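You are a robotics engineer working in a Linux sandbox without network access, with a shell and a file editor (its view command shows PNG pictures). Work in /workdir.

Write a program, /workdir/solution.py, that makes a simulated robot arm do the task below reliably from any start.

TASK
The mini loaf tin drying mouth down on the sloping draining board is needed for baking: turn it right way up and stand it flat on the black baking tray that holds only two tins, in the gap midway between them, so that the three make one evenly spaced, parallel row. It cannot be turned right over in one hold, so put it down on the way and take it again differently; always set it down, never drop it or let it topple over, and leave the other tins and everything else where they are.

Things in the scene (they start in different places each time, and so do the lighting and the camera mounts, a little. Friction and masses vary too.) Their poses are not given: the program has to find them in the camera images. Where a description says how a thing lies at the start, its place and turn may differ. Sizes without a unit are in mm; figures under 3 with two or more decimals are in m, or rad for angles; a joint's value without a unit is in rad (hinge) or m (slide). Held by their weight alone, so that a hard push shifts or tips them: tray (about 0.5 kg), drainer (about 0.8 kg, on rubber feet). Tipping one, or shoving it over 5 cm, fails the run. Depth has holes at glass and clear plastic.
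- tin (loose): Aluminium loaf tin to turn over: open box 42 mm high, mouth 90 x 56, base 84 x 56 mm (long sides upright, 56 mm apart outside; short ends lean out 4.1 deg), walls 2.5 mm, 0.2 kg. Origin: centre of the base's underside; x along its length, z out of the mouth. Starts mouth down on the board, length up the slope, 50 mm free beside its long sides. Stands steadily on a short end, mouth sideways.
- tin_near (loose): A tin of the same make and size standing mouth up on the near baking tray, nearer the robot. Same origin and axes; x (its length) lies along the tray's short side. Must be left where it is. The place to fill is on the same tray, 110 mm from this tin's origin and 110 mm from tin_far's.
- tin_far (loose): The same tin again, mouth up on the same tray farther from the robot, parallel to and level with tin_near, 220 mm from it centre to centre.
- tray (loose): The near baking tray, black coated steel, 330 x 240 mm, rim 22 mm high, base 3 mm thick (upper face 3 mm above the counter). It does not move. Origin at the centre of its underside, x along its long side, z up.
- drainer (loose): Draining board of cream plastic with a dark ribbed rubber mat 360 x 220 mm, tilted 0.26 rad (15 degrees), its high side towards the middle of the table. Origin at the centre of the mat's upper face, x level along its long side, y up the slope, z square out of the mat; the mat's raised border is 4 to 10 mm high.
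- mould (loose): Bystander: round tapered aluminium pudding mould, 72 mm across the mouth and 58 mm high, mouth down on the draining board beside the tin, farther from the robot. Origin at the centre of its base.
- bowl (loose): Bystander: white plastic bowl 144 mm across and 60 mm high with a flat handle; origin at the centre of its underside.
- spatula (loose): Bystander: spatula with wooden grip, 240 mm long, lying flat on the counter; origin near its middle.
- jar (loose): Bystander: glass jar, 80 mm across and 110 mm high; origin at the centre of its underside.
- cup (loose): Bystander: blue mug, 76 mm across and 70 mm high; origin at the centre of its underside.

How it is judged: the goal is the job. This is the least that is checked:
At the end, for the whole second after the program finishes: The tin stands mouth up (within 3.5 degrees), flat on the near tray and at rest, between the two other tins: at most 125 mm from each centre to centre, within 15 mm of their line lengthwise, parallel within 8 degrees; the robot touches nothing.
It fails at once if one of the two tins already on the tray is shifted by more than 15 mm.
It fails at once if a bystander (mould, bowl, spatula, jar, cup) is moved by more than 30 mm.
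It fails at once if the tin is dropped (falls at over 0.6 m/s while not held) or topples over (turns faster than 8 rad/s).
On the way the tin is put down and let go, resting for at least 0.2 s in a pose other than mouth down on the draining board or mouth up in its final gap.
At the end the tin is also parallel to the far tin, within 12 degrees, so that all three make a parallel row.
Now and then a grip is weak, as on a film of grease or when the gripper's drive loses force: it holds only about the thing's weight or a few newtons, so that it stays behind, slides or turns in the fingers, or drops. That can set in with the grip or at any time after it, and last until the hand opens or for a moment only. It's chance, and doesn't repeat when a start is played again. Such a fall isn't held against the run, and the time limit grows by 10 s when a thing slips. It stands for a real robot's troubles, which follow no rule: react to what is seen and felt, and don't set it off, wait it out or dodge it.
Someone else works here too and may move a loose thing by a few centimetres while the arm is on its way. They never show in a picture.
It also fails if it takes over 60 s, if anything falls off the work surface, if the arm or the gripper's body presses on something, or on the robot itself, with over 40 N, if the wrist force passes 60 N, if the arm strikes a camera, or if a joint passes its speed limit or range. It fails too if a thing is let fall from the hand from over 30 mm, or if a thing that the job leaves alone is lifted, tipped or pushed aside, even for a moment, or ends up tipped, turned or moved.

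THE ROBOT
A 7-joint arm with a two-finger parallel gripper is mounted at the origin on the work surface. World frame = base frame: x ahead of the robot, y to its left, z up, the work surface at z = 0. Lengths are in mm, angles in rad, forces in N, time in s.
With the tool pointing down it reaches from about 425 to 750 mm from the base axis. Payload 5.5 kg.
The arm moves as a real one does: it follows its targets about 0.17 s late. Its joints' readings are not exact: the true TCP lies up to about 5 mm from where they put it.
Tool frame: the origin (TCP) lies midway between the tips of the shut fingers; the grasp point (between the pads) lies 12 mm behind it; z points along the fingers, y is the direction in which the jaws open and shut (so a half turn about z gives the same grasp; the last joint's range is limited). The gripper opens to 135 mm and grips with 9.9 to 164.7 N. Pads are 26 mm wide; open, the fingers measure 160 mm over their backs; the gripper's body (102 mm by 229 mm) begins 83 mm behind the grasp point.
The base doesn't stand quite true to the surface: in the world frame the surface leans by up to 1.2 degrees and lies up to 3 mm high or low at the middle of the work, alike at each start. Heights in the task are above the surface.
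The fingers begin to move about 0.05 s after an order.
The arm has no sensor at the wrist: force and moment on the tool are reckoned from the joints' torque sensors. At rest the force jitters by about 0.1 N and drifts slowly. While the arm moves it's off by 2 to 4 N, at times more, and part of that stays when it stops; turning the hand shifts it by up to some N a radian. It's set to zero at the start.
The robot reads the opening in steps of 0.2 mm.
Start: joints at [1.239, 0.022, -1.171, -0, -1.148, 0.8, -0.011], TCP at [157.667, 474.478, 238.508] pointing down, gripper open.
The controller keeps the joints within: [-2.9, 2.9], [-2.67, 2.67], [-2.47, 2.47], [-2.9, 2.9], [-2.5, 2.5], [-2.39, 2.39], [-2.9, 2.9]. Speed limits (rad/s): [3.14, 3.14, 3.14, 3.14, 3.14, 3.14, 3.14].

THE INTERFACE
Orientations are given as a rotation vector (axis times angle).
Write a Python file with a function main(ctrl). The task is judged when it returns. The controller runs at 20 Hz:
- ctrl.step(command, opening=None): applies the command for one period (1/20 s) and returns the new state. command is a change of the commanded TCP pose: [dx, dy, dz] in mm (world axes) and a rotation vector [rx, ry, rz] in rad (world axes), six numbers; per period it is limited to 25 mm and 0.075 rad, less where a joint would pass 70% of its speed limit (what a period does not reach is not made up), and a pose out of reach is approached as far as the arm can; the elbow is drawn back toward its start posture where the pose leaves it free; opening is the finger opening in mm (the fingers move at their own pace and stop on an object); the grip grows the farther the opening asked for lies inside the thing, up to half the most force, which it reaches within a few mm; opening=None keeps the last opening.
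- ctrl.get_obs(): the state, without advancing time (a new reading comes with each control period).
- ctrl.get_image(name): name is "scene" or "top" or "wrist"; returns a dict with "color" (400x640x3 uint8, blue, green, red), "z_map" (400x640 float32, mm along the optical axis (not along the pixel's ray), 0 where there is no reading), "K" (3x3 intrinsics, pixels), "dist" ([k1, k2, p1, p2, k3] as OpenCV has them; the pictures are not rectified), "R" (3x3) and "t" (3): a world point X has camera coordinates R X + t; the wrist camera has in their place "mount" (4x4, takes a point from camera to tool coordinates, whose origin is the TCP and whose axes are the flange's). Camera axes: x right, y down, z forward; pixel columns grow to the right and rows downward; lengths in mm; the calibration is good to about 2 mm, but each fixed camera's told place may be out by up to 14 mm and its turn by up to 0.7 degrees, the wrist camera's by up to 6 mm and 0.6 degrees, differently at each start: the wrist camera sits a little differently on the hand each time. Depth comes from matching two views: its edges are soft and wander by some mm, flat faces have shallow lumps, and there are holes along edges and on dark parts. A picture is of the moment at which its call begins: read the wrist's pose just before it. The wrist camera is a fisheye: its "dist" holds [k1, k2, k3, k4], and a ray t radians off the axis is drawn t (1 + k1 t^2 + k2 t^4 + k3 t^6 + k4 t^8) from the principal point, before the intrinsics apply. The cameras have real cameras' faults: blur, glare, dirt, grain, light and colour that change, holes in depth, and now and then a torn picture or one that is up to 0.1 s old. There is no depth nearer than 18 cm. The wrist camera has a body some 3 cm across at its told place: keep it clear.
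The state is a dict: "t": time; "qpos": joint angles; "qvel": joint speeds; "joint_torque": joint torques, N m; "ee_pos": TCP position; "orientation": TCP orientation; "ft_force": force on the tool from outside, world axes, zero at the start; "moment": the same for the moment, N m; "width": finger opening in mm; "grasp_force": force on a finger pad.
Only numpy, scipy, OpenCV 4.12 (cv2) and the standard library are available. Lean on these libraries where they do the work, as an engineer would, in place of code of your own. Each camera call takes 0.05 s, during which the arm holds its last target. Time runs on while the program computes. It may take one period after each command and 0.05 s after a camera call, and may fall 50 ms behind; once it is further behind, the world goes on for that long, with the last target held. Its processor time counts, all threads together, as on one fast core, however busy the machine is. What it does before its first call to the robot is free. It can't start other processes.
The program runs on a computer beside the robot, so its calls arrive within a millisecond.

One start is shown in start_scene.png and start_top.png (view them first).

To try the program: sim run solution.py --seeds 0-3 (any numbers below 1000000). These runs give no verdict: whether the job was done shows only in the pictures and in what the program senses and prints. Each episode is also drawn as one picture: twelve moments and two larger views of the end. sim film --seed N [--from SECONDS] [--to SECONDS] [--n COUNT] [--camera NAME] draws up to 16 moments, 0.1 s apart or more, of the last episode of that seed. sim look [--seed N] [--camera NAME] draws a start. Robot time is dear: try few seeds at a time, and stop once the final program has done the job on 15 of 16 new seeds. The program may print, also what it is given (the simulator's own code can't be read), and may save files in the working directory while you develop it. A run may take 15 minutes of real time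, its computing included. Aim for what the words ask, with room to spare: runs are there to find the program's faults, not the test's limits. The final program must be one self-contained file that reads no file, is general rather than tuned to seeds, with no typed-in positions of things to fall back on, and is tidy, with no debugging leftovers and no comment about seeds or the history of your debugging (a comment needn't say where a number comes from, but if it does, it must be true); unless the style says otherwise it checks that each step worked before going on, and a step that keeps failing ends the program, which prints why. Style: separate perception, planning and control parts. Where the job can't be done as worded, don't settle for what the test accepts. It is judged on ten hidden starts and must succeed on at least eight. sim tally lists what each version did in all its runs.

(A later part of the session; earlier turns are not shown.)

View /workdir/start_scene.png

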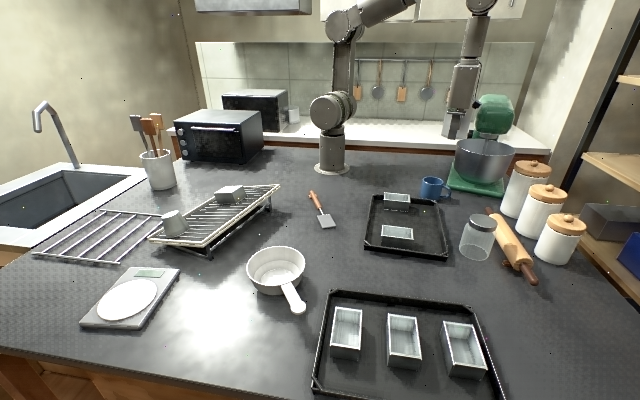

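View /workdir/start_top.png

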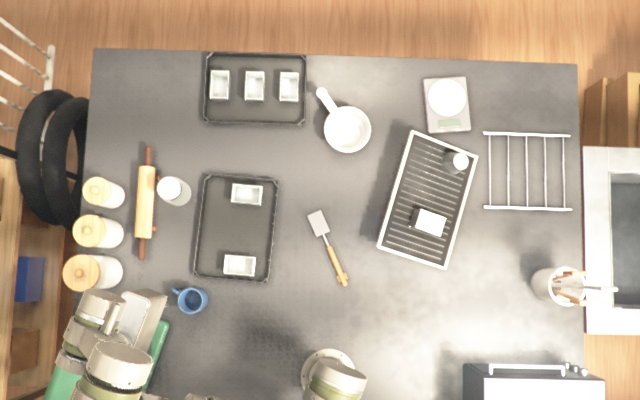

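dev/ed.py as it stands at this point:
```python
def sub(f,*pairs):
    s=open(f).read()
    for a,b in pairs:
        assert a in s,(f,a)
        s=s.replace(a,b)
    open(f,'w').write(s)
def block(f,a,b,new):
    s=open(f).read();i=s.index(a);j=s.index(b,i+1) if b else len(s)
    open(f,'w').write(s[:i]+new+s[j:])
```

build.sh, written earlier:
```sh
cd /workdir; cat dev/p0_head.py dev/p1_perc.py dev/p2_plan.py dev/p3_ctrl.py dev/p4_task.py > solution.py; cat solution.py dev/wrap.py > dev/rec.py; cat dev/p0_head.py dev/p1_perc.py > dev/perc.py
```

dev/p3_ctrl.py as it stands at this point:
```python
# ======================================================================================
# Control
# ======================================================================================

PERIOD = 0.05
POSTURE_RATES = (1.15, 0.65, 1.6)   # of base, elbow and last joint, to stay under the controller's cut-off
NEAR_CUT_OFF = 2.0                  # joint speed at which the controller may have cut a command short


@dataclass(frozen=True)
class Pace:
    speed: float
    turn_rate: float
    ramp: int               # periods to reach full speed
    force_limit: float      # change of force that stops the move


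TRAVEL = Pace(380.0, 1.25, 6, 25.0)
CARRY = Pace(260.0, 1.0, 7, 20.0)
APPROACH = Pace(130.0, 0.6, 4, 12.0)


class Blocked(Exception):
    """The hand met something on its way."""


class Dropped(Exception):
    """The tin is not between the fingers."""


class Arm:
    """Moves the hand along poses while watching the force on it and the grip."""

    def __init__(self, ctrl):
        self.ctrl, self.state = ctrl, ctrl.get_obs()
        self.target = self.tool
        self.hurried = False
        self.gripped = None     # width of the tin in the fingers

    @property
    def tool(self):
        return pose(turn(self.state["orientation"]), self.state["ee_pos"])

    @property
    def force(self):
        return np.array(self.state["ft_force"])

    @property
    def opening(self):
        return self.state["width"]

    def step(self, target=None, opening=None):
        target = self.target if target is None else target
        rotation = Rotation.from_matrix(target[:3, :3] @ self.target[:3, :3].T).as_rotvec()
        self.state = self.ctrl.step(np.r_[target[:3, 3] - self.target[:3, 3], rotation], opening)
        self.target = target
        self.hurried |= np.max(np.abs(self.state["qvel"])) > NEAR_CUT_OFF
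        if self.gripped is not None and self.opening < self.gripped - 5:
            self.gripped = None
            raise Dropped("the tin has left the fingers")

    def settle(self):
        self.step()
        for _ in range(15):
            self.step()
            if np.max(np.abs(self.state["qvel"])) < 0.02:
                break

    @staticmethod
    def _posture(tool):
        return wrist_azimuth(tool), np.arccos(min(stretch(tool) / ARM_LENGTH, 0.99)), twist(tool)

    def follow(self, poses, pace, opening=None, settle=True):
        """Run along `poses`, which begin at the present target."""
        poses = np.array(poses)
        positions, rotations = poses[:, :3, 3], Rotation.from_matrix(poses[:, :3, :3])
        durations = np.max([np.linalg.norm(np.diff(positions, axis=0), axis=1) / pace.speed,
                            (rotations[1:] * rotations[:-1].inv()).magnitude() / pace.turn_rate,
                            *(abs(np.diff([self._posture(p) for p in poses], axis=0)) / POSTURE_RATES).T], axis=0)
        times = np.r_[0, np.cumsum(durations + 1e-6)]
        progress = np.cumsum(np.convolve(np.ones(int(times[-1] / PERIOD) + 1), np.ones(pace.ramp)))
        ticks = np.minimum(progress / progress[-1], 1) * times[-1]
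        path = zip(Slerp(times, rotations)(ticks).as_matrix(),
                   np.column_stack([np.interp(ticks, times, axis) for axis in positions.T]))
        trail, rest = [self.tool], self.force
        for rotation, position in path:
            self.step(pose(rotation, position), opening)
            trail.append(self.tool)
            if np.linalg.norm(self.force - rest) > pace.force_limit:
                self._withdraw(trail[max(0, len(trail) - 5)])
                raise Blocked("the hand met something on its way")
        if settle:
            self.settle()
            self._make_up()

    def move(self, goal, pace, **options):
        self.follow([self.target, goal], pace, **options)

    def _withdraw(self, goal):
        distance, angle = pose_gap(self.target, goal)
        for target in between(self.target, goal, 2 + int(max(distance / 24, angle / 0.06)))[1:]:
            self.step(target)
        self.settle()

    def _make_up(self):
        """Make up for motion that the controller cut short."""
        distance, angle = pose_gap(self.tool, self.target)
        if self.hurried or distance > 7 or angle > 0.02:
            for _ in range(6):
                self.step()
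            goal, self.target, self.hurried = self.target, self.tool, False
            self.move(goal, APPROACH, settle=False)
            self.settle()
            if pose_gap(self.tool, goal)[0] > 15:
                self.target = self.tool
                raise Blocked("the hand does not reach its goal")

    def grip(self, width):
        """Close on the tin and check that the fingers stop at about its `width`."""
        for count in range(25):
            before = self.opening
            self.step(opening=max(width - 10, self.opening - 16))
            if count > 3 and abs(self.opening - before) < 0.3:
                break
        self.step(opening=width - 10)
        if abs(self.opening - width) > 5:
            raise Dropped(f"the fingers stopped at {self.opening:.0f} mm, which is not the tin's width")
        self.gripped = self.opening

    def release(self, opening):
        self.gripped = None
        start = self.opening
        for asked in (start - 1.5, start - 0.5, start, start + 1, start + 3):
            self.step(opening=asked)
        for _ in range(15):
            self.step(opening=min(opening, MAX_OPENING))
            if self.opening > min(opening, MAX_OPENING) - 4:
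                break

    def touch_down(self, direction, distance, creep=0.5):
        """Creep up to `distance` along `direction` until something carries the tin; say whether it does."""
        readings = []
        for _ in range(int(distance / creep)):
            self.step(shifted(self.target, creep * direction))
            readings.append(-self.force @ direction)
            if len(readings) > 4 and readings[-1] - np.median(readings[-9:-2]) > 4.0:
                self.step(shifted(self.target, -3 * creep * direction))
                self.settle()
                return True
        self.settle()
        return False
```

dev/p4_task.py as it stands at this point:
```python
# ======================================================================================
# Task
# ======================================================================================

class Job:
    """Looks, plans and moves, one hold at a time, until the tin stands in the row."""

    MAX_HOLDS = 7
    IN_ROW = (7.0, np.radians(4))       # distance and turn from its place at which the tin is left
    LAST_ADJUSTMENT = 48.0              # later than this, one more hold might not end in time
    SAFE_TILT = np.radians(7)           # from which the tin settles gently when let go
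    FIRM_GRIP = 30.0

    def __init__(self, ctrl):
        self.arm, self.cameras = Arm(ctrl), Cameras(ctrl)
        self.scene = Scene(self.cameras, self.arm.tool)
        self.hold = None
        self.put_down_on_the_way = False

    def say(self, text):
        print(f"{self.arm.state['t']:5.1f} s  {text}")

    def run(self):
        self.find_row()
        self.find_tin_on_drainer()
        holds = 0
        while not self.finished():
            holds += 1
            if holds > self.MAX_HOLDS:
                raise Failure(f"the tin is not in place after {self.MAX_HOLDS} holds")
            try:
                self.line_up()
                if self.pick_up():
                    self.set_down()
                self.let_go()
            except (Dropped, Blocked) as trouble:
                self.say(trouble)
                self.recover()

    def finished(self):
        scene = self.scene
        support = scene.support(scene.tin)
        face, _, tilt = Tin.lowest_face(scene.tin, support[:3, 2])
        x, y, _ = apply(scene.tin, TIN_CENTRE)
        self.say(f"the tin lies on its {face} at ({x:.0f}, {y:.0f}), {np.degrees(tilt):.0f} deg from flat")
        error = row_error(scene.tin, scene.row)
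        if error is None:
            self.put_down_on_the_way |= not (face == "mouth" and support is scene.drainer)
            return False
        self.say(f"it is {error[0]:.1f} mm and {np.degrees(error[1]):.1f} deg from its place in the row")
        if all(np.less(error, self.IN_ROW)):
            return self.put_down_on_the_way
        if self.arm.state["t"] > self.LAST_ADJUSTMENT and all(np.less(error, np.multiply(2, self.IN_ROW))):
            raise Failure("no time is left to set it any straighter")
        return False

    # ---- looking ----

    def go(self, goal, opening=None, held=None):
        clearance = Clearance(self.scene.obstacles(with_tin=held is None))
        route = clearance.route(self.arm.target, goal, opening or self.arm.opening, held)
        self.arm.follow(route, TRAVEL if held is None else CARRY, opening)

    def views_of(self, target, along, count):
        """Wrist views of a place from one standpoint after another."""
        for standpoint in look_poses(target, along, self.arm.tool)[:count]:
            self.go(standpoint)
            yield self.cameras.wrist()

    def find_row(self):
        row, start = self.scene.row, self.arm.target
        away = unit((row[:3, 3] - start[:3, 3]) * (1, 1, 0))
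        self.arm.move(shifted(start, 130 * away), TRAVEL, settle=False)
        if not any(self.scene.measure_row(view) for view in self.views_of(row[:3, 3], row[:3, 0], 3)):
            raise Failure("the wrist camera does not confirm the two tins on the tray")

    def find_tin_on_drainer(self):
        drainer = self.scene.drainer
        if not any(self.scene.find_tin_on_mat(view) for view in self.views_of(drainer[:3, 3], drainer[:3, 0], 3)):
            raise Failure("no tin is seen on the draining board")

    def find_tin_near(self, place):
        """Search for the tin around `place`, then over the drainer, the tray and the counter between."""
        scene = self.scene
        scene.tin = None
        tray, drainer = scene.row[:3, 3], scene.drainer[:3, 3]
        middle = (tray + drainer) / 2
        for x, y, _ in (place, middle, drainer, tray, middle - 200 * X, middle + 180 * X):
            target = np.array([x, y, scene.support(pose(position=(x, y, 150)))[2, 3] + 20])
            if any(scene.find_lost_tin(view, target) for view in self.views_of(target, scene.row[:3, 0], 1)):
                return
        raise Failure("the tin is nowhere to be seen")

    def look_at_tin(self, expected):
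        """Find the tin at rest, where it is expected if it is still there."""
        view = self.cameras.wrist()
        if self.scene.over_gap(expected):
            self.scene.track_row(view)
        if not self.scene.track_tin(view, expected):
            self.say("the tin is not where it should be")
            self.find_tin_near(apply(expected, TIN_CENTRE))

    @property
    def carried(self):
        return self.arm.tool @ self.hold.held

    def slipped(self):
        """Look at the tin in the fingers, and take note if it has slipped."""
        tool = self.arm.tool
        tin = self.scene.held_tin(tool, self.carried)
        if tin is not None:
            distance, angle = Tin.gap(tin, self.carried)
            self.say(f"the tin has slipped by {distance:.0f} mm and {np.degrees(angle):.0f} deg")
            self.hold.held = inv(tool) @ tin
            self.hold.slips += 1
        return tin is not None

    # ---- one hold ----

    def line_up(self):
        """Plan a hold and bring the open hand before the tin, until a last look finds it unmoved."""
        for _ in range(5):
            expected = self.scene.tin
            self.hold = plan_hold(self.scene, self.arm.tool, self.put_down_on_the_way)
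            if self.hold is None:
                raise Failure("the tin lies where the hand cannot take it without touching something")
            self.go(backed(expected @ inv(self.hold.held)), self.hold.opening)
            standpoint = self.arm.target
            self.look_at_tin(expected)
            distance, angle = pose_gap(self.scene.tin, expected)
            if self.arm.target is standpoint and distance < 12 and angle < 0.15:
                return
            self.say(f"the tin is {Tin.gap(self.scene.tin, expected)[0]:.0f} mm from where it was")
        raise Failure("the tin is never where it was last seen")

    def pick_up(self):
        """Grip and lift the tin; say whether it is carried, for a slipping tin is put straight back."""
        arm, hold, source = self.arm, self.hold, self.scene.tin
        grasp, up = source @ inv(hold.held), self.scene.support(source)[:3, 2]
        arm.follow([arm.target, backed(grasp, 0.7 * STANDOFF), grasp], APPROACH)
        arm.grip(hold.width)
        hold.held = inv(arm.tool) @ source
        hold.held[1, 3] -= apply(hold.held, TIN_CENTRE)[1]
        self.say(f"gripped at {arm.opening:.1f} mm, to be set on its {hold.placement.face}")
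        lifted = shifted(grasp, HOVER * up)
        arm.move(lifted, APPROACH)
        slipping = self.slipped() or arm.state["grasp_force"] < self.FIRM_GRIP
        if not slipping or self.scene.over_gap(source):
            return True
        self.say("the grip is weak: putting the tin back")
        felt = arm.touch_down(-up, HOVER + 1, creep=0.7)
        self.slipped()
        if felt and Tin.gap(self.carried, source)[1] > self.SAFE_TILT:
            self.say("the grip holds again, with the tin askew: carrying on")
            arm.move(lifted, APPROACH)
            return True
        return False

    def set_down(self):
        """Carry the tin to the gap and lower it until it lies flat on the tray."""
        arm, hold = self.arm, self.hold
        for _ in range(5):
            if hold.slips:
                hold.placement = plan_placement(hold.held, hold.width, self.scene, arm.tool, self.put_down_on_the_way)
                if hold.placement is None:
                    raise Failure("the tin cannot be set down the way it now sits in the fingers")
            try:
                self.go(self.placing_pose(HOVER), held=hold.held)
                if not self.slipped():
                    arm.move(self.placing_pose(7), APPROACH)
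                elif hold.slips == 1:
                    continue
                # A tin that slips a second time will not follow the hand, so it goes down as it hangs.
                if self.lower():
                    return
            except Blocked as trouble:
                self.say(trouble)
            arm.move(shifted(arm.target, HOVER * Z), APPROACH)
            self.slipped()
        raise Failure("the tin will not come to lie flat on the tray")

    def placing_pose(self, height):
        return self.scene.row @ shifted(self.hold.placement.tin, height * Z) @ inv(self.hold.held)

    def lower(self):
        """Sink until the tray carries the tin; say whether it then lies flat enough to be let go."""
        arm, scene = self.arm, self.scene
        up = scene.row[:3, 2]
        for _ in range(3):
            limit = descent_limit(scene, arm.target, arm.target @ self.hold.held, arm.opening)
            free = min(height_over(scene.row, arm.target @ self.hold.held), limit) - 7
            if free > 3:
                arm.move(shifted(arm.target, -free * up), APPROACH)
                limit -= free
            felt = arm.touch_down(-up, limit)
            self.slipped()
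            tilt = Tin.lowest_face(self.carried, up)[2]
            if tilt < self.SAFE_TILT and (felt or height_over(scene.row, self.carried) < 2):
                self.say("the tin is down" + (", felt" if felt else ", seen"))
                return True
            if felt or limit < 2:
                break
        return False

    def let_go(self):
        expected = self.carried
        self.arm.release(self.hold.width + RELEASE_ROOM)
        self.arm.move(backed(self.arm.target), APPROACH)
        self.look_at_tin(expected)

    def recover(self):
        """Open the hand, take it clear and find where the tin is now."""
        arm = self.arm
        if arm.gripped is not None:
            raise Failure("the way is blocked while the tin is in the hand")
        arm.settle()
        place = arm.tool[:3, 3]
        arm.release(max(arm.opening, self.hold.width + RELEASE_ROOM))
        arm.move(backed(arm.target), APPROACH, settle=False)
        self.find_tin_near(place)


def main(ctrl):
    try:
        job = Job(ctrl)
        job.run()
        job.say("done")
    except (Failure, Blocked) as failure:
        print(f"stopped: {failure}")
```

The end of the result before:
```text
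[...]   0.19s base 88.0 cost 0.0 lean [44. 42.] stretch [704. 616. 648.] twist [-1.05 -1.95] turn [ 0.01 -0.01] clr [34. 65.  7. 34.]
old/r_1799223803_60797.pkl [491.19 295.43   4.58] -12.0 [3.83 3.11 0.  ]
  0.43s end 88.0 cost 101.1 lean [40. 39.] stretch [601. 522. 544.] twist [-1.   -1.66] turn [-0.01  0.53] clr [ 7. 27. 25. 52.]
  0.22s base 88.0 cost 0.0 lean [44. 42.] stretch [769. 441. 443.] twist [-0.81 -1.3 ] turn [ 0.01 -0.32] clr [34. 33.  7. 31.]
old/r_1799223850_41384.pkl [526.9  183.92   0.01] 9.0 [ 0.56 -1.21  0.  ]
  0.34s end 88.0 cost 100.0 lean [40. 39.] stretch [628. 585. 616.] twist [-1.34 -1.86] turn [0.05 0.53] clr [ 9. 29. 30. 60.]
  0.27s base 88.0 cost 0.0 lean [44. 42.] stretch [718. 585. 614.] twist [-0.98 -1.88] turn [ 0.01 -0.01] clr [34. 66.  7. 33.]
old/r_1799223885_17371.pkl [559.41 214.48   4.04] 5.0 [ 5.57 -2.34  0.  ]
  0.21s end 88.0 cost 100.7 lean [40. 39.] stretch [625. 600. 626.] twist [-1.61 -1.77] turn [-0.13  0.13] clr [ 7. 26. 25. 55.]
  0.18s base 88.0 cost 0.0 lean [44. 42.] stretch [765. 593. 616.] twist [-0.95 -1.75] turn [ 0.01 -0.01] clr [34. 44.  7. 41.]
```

```bash
cd /workdir; mv data/r_* old/; cat > dev/drop.py <<'E'

_main2=main
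def main(ctrl):
    import random
    rnd=random.Random(int(ctrl.get_image('top')['t'][0]*1000)+SALT)
    hold,at=rnd.choice(CHOICES)
    print('induced drop in hold',hold,'step',at)
    z={'n':0,'k':0,'g':False}
    class D:
        get_obs=staticmethod(ctrl.get_obs);get_image=staticmethod(ctrl.get_image)
        def step(s,c,o=None):
            if z['k']==hold and z['n']<at+8:
                z['n']+=1
                if at<=z['n']<at+4:o=62
                if z['n']==at+4:o=46
            st=ctrl.step(c,o);g=st['grasp_force']>50
            if g and not z['g'] and (z['k']!=hold):z['k']+=1
            z['g']=g;return st
    _main2(D())
E
mk(){ (cat dev/rec.py; echo "SALT=$1;CHOICES=$2"; cat dev/drop.py) > dev/recdrop.py; }; mk 0 "[(1,36),(1,42),(1,48),(1,54),(1,60),(2,36),(2,44)]"; sim run dev/recdrop.py --seeds 9-12
```

```text
seed 9: ran (38.29 s, 1.59 s of it while the program computed)
  peaks (forces smoothed over 0.04 s; joint_speed as a share of its limit): {'wrist_N': 14.3, 'joint_speed': 0.47}
  printed:
    induced drop in hold 1 step 48
      4.8 s  the tin lies on its mouth at (370, -336), 0 deg from flat
      8.0 s  gripped at 55.7 mm, to be set on its end
     10.7 s  the tin has left the fingers
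     13.8 s  the tin lies on its mouth at (445, 68), 0 deg from flat
     17.3 s  gripped at 55.7 mm, to be set on its end
     22.9 s  the tin is down, felt
     25.0 s  the tin lies on its end at (492, 294), 0 deg from flat
     29.2 s  gripped at 55.7 mm, to be set on its base
     34.8 s  the tin is down, felt
     36.8 s  the tin lies on its base at (490, 294), 0 deg from flat
     36.8 s  it is 0.1 mm and 0.1 deg from its place in the row
     36.8 s  done
    /workdir/data/r_1799224702_48197
seed 10: ran (36.52 s, 2.32 s of it while the program computed)
  peaks (forces smoothed over 0.04 s; joint_speed as a share of its limit): {'wrist_N': 10.14, 'joint_speed': 0.46}
  printed:
    induced drop in hold 2 step 36
      4.7 s  the tin lies on its mouth at (420, -297), 0 deg from flat
      8.0 s  gripped at 55.7 mm, to be set on its end
     13.7 s  the tin is down, felt
     15.8 s  the tin lies on its end at (522, 227), 0 deg from flat
     19.8 s  gripped at 55.7 mm, to be set on its base
     22.3 s  the tin has left the fingers
     25.4 s  the tin lies on its base at (521, 197), 0 deg from flat
     25.4 s  it is 22.2 mm and 24.3 deg from its place in the row
     28.8 s  gripped at 55.7 mm, to be set on its base
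     33.0 s  the tin is down, felt
     35.1 s  the tin lies on its base at (519, 223), 0 deg from flat
     35.1 s  it is 0.2 mm and 0.3 deg from its place in the row
     35.1 s  done
    /workdir/data/r_1799224706_12867
seed 11: ran (28.15 s, 1.05 s of it while the program computed)
  peaks (forces smoothed over 0.04 s; joint_speed as a share of its limit): {'wrist_N': 5.32, 'joint_speed': 0.52}
  printed:
    induced drop in hold 1 step 60
      5.3 s  the tin lies on its mouth at (382, -401), 0 deg from flat
      8.5 s  gripped at 55.7 mm, to be set on its end
     11.8 s  the tin has left the fingers
     15.2 s  the tin lies on its end at (451, 88), 0 deg from flat
     19.2 s  gripped at 55.7 mm, to be set on its base
     24.6 s  the tin is down, felt
     26.6 s  the tin lies on its base at (503, 299), 0 deg from flat
     26.6 s  it is 1.2 mm and 0.4 deg from its place in the row
     26.6 s  done
    /workdir/data/r_1799224652_46700
seed 12: ran (26.05 s, 0.85 s of it while the program computed)
  peaks (forces smoothed over 0.04 s; joint_speed as a share of its limit): {'wrist_N': 5.93, 'joint_speed': 0.51}
  printed:
    induced drop in hold 1 step 48
      4.6 s  the tin lies on its mouth at (505, -213), 0 deg from flat
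      7.9 s  gripped at 55.7 mm, to be set on its end
     10.7 s  the tin has left the fingers
     13.8 s  the tin lies on its end at (525, 153), 0 deg from flat
     17.3 s  gripped at 55.7 mm, to be set on its base
     22.5 s  the tin is down, felt
     24.6 s  the tin lies on its base at (537, 288), 0 deg from flat
     24.6 s  it is 0.8 mm and 0.5 deg from its place in the row
     24.6 s  done
    /workdir/data/r_1799224648_32639
seed 9 drawn, picture: /workdir/pics/film_20_9.png
seed 10 drawn, picture: /workdir/pics/film_20_10.png
seed 11 drawn, picture: /workdir/pics/film_20_11.png
seed 12 drawn, picture: /workdir/pics/film_20_12.png
4 run
```

View /workdir/pics/film_20_12.png

```bash
cd /workdir; mk(){ (cat dev/rec.py; echo "SALT=$1;CHOICES=$2"; cat dev/drop.py) > dev/recdrop.py; }; mk 0 "[(1,28),(1,32),(1,36),(1,40),(1,44),(1,44)]"; sim run dev/recdrop.py --seeds 13-16
```

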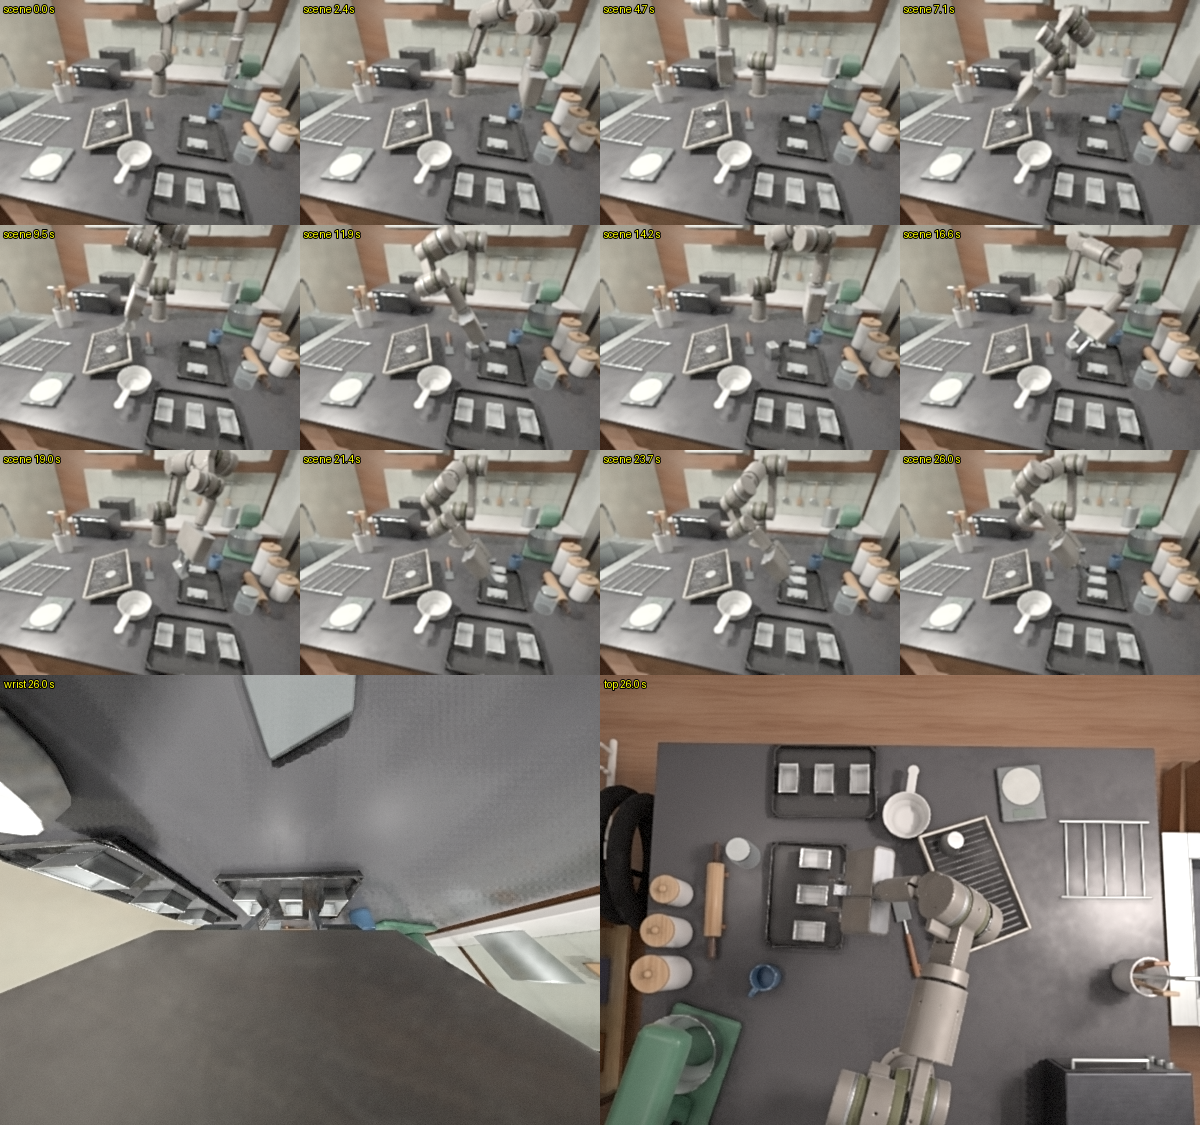

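```text
seed 13: ran (36.39 s, 1.84 s of it while the program computed)
  peaks (forces smoothed over 0.04 s; joint_speed as a share of its limit): {'wrist_N': 8.53, 'joint_speed': 0.42}
  printed:
    induced drop in hold 1 step 32
      4.8 s  the tin lies on its mouth at (354, -296), 0 deg from flat
      7.9 s  gripped at 55.7 mm, to be set on its end
      9.8 s  the tin has left the fingers
     12.8 s  the tin lies on its end at (385, -95), 0 deg from flat
     16.3 s  gripped at 55.7 mm, to be set on its end
     21.4 s  the tin is down, felt
     23.5 s  the tin lies on its end at (486, 283), 0 deg from flat
     27.1 s  gripped at 55.7 mm, to be set on its base
     32.8 s  the tin is down, felt
     34.9 s  the tin lies on its base at (485, 283), 0 deg from flat
     34.9 s  it is 0.7 mm and 0.0 deg from its place in the row
     34.9 s  done
    /workdir/data/r_1799224902_48993
seed 14: ran (36.73 s, 1.78 s of it while the program computed)
  peaks (forces smoothed over 0.04 s; joint_speed as a share of its limit): {'wrist_N': 7.02, 'joint_speed': 0.44}
  printed:
    induced drop in hold 1 step 28
      4.5 s  the tin lies on its mouth at (482, -246), 0 deg from flat
      7.8 s  gripped at 55.7 mm, to be set on its end
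      9.5 s  the tin has left the fingers
     12.4 s  the tin lies on its mouth at (474, -165), 0 deg from flat
     15.8 s  gripped at 55.7 mm, to be set on its end
     21.2 s  the tin is down, felt
     23.3 s  the tin lies on its end at (468, 293), 0 deg from flat
     27.6 s  gripped at 55.7 mm, to be set on its base
     33.2 s  the tin is down, felt
     35.3 s  the tin lies on its base at (466, 317), 0 deg from flat
     35.3 s  it is 0.2 mm and 0.6 deg from its place in the row
     35.3 s  done
    /workdir/data/r_1799224908_18741
seed 15: ran (25.01 s, 1.11 s of it while the program computed)
  peaks (forces smoothed over 0.04 s; joint_speed as a share of its limit): {'wrist_N': 8.99, 'joint_speed': 0.48}
  printed:
    induced drop in hold 1 step 40
      4.5 s  the tin lies on its mouth at (492, -307), 0 deg from flat
      7.9 s  gripped at 55.7 mm, to be set on its end
     10.2 s  the tin has left the fingers
     13.6 s  the tin lies on its base at (357, 0), 0 deg from flat
     16.8 s  gripped at 55.7 mm, to be set on its base
     21.4 s  the tin is down, felt
     23.6 s  the tin lies on its base at (450, 184), 0 deg from flat
     23.6 s  it is 1.0 mm and 0.2 deg from its place in the row
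     23.6 s  done
    /workdir/data/r_1799224843_44293
seed 16: ran (36.27 s, 1.67 s of it while the program computed)
  peaks (forces smoothed over 0.04 s; joint_speed as a share of its limit): {'wrist_N': 11.15, 'joint_speed': 0.41}
  printed:
    induced drop in hold 1 step 28
      4.5 s  the tin lies on its mouth at (490, -251), 0 deg from flat
      7.8 s  gripped at 55.7 mm, to be set on its end
      9.6 s  the tin has left the fingers
     12.5 s  the tin lies on its mouth at (493, -149), 0 deg from flat
     15.9 s  gripped at 55.7 mm, to be set on its end
     20.9 s  the tin is down, felt
     23.0 s  the tin lies on its end at (525, 230), 0 deg from flat
     27.1 s  gripped at 55.7 mm, to be set on its base
     32.8 s  the tin is down, felt
     34.8 s  the tin lies on its base at (526, 222), 0 deg from flat
     34.8 s  it is 1.2 mm and 0.4 deg from its place in the row
     34.8 s  done
    /workdir/data/r_1799224903_43443
seed 13 drawn, picture: /workdir/pics/film_24_13.png
seed 14 drawn, picture: /workdir/pics/film_24_14.png
seed 15 drawn, picture: /workdir/pics/film_24_15.png
seed 16 drawn, picture: /workdir/pics/film_24_16.png
4 run
```

```bash
cd /workdir; cat > dev/odd.py <<'E'

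_main2=main
def main(ctrl):
    mode=MODE
    print('mode',mode)
    g=globals();z={'n':0,'k':0,'g':False,'weak':False}
    if mode[0]=='side':
        og=g['grasps'];op=g['plan_hold']
        def ph(*a):
            g['grasps']=(lambda t,j:og(t,j) if j[0] else []) if z['n']==0 else og
            z['n']+=1;return op(*a)
        g['plan_hold']=ph
    if mode[0]=='belief':
        os_=Job.set_down
        def sd(self):
            z['k']+=1
            if z['k']==mode[1]:self.hold.held=turned(self.hold.held,np.radians(mode[2])*Y,np.array([5.,0,3]))
            os_(self)
        Job.set_down=sd
    class D:
        get_obs=staticmethod(ctrl.get_obs);get_image=staticmethod(ctrl.get_image)
        def step(s,c,o=None):
            if mode[0]!='weak':return ctrl.step(c,o)
            if z['k']==mode[1]:
                z['n']+=1
                if z['n']==mode[2]:z['weak']=True
            if z['weak']:
                if o is not None and o>58:z['weak']=False;z['k']=99
                else:o=mode[3]
            st=ctrl.step(c,o);gg=st['grasp_force']>50
            if z['weak'] and z['n']%20==0:print('   weak',st['width'],round(st['grasp_force'],1))
            if gg and not z['g']:z['k']+=1
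            z['g']=gg;return st
    _main2(D())
E
mk(){ (cat dev/rec.py; echo "MODE=$2"; cat dev/odd.py) > dev/odd$1.py; sim run dev/odd$1.py --seeds $1 > dev/odd$1.log 2>&1; }
mk 17 "('side',)"; mk 18 "('belief',2,-20)"; mk 19 "('weak',2,22,56.0)"; cat dev/odd1[789].log
```

```text
seed 17: ran (11.05 s, 0.4 s of it while the program computed)
  peaks (forces smoothed over 0.04 s; joint_speed as a share of its limit): {'wrist_N': 9.85, 'joint_speed': 0.4}
  printed:
    mode ('side',)
      4.7 s  the tin lies on its mouth at (339, -258), 0 deg from flat
      9.3 s  gripped at 86.2 mm, to be set on its side
      9.8 s  the hand met something on its way
    stopped: the way is blocked while the tin is in the hand
    /workdir/data/r_1799224990_51870
seed 17 drawn, picture: /workdir/pics/film_25_17.png
1 run
seed 18: ran (30.25 s, 2.0 s of it while the program computed)
  peaks (forces smoothed over 0.04 s; joint_speed as a share of its limit): {'wrist_N': 12.12, 'joint_speed': 0.38}
  printed:
    mode ('belief', 2, -20)
      4.6 s  the tin lies on its mouth at (513, -183), 0 deg from flat
      7.9 s  gripped at 55.7 mm, to be set on its end
     13.6 s  the tin is down, felt
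     15.7 s  the tin lies on its end at (542, 305), 0 deg from flat
     19.5 s  gripped at 55.7 mm, to be set on its base
     22.7 s  the tin has slipped by 5 mm and 22 deg
     26.6 s  the tin is down, felt
     28.7 s  the tin lies on its base at (542, 303), 0 deg from flat
     28.7 s  it is 1.4 mm and 0.1 deg from its place in the row
     28.7 s  done
    /workdir/data/r_1799225142_41466
seed 18 drawn, picture: /workdir/pics/film_26_18.png
1 run
seed 19: ran (30.16 s, 1.66 s of it while the program computed)
  peaks (forces smoothed over 0.04 s; joint_speed as a share of its limit): {'wrist_N': 6.28, 'joint_speed': 0.43}
  printed:
    mode ('weak', 2, 22, 56.0)
      4.9 s  the tin lies on its mouth at (451, -390), 0 deg from flat
      8.2 s  gripped at 55.7 mm, to be set on its end
     14.5 s  the tin is down, felt
     16.6 s  the tin lies on its end at (438, 326), 0 deg from flat
     21.0 s  gripped at 55.7 mm, to be set on its base
       weak 56.134 3.3
       weak 56.134 3.3
       weak 56.134 3.3
     26.7 s  the tin is down, seen
     28.7 s  the tin lies on its base at (437, 324), 0 deg from flat
     28.7 s  it is 1.3 mm and 0.7 deg from its place in the row
     28.7 s  done
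    /workdir/data/r_1799225289_29853
seed 19 drawn, picture: /workdir/pics/film_27_19.png
1 run
```

```bash
cd /workdir; python3 - <<'E'
import sys;sys.path.insert(0,'dev')
from ed import *
sub('dev/p3_ctrl.py',('APPROACH = Pace(130.0, 0.6, 4, 12.0)\n','APPROACH = Pace(130.0, 0.6, 4, 12.0)\nLEAVE = Pace(150.0, 0.6, 4, 35.0)   # the force also changes as the load of a contact comes off\n'))
sub('dev/p4_task.py',('arm.move(lifted, APPROACH)','arm.move(lifted, LEAVE)'),('HOVER * Z), APPROACH)','HOVER * Z), LEAVE)'),('arm.move(backed(self.arm.target), APPROACH)','arm.move(backed(self.arm.target), LEAVE)'),('arm.move(backed(arm.target), APPROACH, settle','arm.move(backed(arm.target), LEAVE, settle'))
E
sh dev/build.sh
mk(){ (cat dev/rec.py; echo "MODE=$2"; cat dev/odd.py) > dev/odd$1.py; sim run dev/odd$1.py --seeds $1 > dev/odd$1.log 2>&1; cat dev/odd$1.log; }
mk 17 "('side',)"; mk 19 "('weak',2,8,56.05)"; mk 20 "('weak',1,25,56.05)"
```

```text
seed 17: ran (42.49 s, 2.34 s of it while the program computed)
  peaks (forces smoothed over 0.04 s; joint_speed as a share of its limit): {'wrist_N': 12.41, 'joint_speed': 0.55}
  printed:
    mode ('side',)
      4.5 s  the tin lies on its mouth at (339, -259), 0 deg from flat
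      8.8 s  gripped at 86.2 mm, to be set on its side
     14.8 s  the tin is down, felt
     16.9 s  the tin lies on its side at (512, 201), 0 deg from flat
     21.1 s  gripped at 88.4 mm, to be set on its base
     27.0 s  the tin is down, felt
     29.1 s  the tin lies on its base at (509, 230), 0 deg from flat
     29.1 s  it is 1.0 mm and 89.7 deg from its place in the row
     33.2 s  gripped at 55.7 mm, to be set on its base
     38.9 s  the tin is down, felt
     40.9 s  the tin lies on its base at (508, 229), 0 deg from flat
     40.9 s  it is 1.2 mm and 0.3 deg from its place in the row
     40.9 s  done
    /workdir/data/r_1799225518_51870
seed 17 drawn, picture: /workdir/pics/film_28_17.png
1 run
seed 19: ran (36.77 s, 1.97 s of it while the program computed)
  peaks (forces smoothed over 0.04 s; joint_speed as a share of its limit): {'wrist_N': 17.07, 'joint_speed': 0.43}
  printed:
    mode ('weak', 2, 8, 56.05)
      4.9 s  the tin lies on its mouth at (451, -390), 0 deg from flat
      8.3 s  gripped at 55.7 mm, to be set on its end
      8.9 s  the tin has slipped by 25 mm and 1 deg
      8.9 s  the grip is weak: putting the tin back
      9.2 s  the tin has left the fingers
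     11.9 s  the tin lies on its mouth at (452, -391), 0 deg from flat
     15.5 s  gripped at 55.7 mm, to be set on its end
     21.9 s  the tin is down, felt
     23.9 s  the tin lies on its end at (438, 327), 0 deg from flat
     28.1 s  gripped at 55.7 mm, to be set on its base
     33.4 s  the tin is down, felt
     35.3 s  the tin lies on its base at (437, 325), 0 deg from flat
     35.3 s  it is 1.3 mm and 0.2 deg from its place in the row
     35.3 s  done
    /workdir/data/r_1799225800_29853
seed 19 drawn, picture: /workdir/pics/film_29_19.png
1 run
seed 20: ran (13.42 s, 0.47 s of it while the program computed)
  peaks (forces smoothed over 0.04 s; joint_speed as a share of its limit): {'wrist_N': 3.57, 'joint_speed': 0.47}
  printed:
    mode ('weak', 1, 25, 56.05)
      4.7 s  the tin lies on its mouth at (400, -364), 0 deg from flat
      8.0 s  gripped at 55.7 mm, to be set on its end
       weak 56.134 0.0
       weak 56.134 0.0
     11.6 s  the tin has slipped by 40 mm and 48 deg
    stopped: the tin cannot be set down the way it now sits in the fingers
    /workdir/data/r_1799225860_98965
seed 20 drawn, picture: /workdir/pics/film_30_20.png
1 run
```

```bash
cd /workdir; python3 - <<'E'
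import sys;sys.path.insert(0,'dev')
from ed import *
T='dev/p4_task.py'
block(T,'        lifted = shifted(grasp','    def placing_pose','''        arm.move(shifted(grasp, HOVER * support[:3, 2]), LEAVE)
        if self.slipped() or arm.state["grasp_force"] < self.FIRM_GRIP:
            return not self.put_back(source, support)
        return True

    def put_back(self, source, support):
        """Lower a tin that slips as it is lifted; say whether it lies as before and can be let go."""
        def askew():
            return Tin.gap(self.carried, source)[1] > self.SAFE_TILT

        if askew() and self.scene.over_gap(source):
            return False
        self.say("the grip is weak: putting the tin back")
        lifted = self.arm.target
        distance = HOVER + 1 if askew() else min(HOVER + 1, height_over(support, self.carried) + 6)
        felt = self.arm.touch_down(-support[:3, 2], distance, creep=0.7)
        self.slipped()
        if felt and askew():
            self.say("the grip holds again, with the tin askew: carrying on")
            self.arm.move(lifted, LEAVE)
            return False
        return True

    def set_down(self):
        """Carry the tin to the gap and lower it until it lies flat on the tray."""
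        for _ in range(4):
            try:
                self.bring_to_gap()
                if self.lower():
                    return
            except Blocked as trouble:
                self.say(trouble)
            self.arm.move(shifted(self.arm.target, HOVER * Z), LEAVE)
            self.slipped()
        raise Failure("the tin will not come to lie flat on the tray")

    def bring_to_gap(self):
        """Hold the tin level just over its place, or, if it will not follow the hand, as it hangs."""
        hold = self.hold
        while True:
            if hold.slips:
                placement = plan_placement(hold.held, hold.width, self.scene, self.arm.tool, self.put_down_on_the_way)
                if placement is None and self.scene.over_gap(self.carried):
                    return
                hold.placement = placement or hold.placement
                if not np.isfinite(strain(self.placing_pose(HOVER))):
                    raise Failure("the tin cannot be set down the way it now sits in the fingers")
            self.go(self.placing_pose(HOVER), held=hold.held)
            if not self.slipped():
                self.arm.move(self.placing_pose(7), APPROACH)
                return
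            if hold.slips > 1:
                return

''')
sub(T,('grasp, up = source @ inv(hold.held), self.scene.support(source)[:3, 2]','grasp, support = source @ inv(hold.held), self.scene.support(source)'))
sub('dev/p3_ctrl.py',('''        if self.gripped is not None and self.opening < self.gripped - 5:''','''        self.slack_periods = self.slack_periods + 1 if self.state["grasp_force"] < 0.2 else 0
        if self.gripped is not None and (self.opening < self.gripped - 5 or self.slack_periods > 6):'''),
('        self.hurried = False\n        self.gripped = None     #','        self.hurried, self.slack_periods = False, 0\n        self.gripped = None     #'))
E
sh dev/build.sh
mk(){ (cat dev/rec.py; echo "MODE=$2"; cat dev/odd.py) > dev/odd$1.py; sim run dev/odd$1.py --seeds $1 > dev/odd$1.log 2>&1; cat dev/odd$1.log; }
mk 21 "('weak',2,8,56.02)" & mk 22 "('weak',2,22,56.028)" & wait
```

```text
seed 22: ran (29.26 s, 1.61 s of it while the program computed)
  peaks (forces smoothed over 0.04 s; joint_speed as a share of its limit): {'wrist_N': 8.28, 'joint_speed': 0.48}
  printed:
    mode ('weak', 2, 22, 56.028)
      4.8 s  the tin lies on its mouth at (538, -307), 0 deg from flat
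      8.3 s  gripped at 55.7 mm, to be set on its end
     14.0 s  the tin is down, felt
     16.2 s  the tin lies on its end at (558, 238), 0 deg from flat
     20.1 s  gripped at 55.7 mm, to be set on its base
       weak 56.134 2.7
       weak 56.134 2.8
       weak 56.134 2.8
     25.9 s  the tin is down, felt
       weak 56.134 1.5
     27.8 s  the tin lies on its base at (559, 237), 0 deg from flat
     27.8 s  it is 0.6 mm and 0.3 deg from its place in the row
     27.8 s  done
    /workdir/data/r_1799226143_47930
seed 22 drawn, picture: /workdir/pics/film_31_22.png
1 run
seed 21: ran (37.72 s, 1.97 s of it while the program computed)
  peaks (forces smoothed over 0.04 s; joint_speed as a share of its limit): {'wrist_N': 10.78, 'joint_speed': 0.43}
  printed:
    mode ('weak', 2, 8, 56.02)
      4.9 s  the tin lies on its mouth at (362, -329), 0 deg from flat
      8.2 s  gripped at 55.7 mm, to be set on its end
     14.3 s  the tin is down, felt
     16.2 s  the tin lies on its end at (496, 335), 0 deg from flat
     20.6 s  gripped at 55.7 mm, to be set on its base
     21.2 s  the grip is weak: putting the tin back
       weak 56.134 5.8
       weak 56.134 5.8
     26.0 s  the tin lies on its end at (491, 338), 0 deg from flat
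     28.6 s  gripped at 55.7 mm, to be set on its base
     34.2 s  the tin is down, felt
     36.2 s  the tin lies on its base at (511, 360), 0 deg from flat
     36.2 s  it is 0.8 mm and 0.1 deg from its place in the row
     36.2 s  done
    /workdir/data/r_1799226169_37838
seed 21 drawn, picture: /workdir/pics/film_32_21.png
1 run
```

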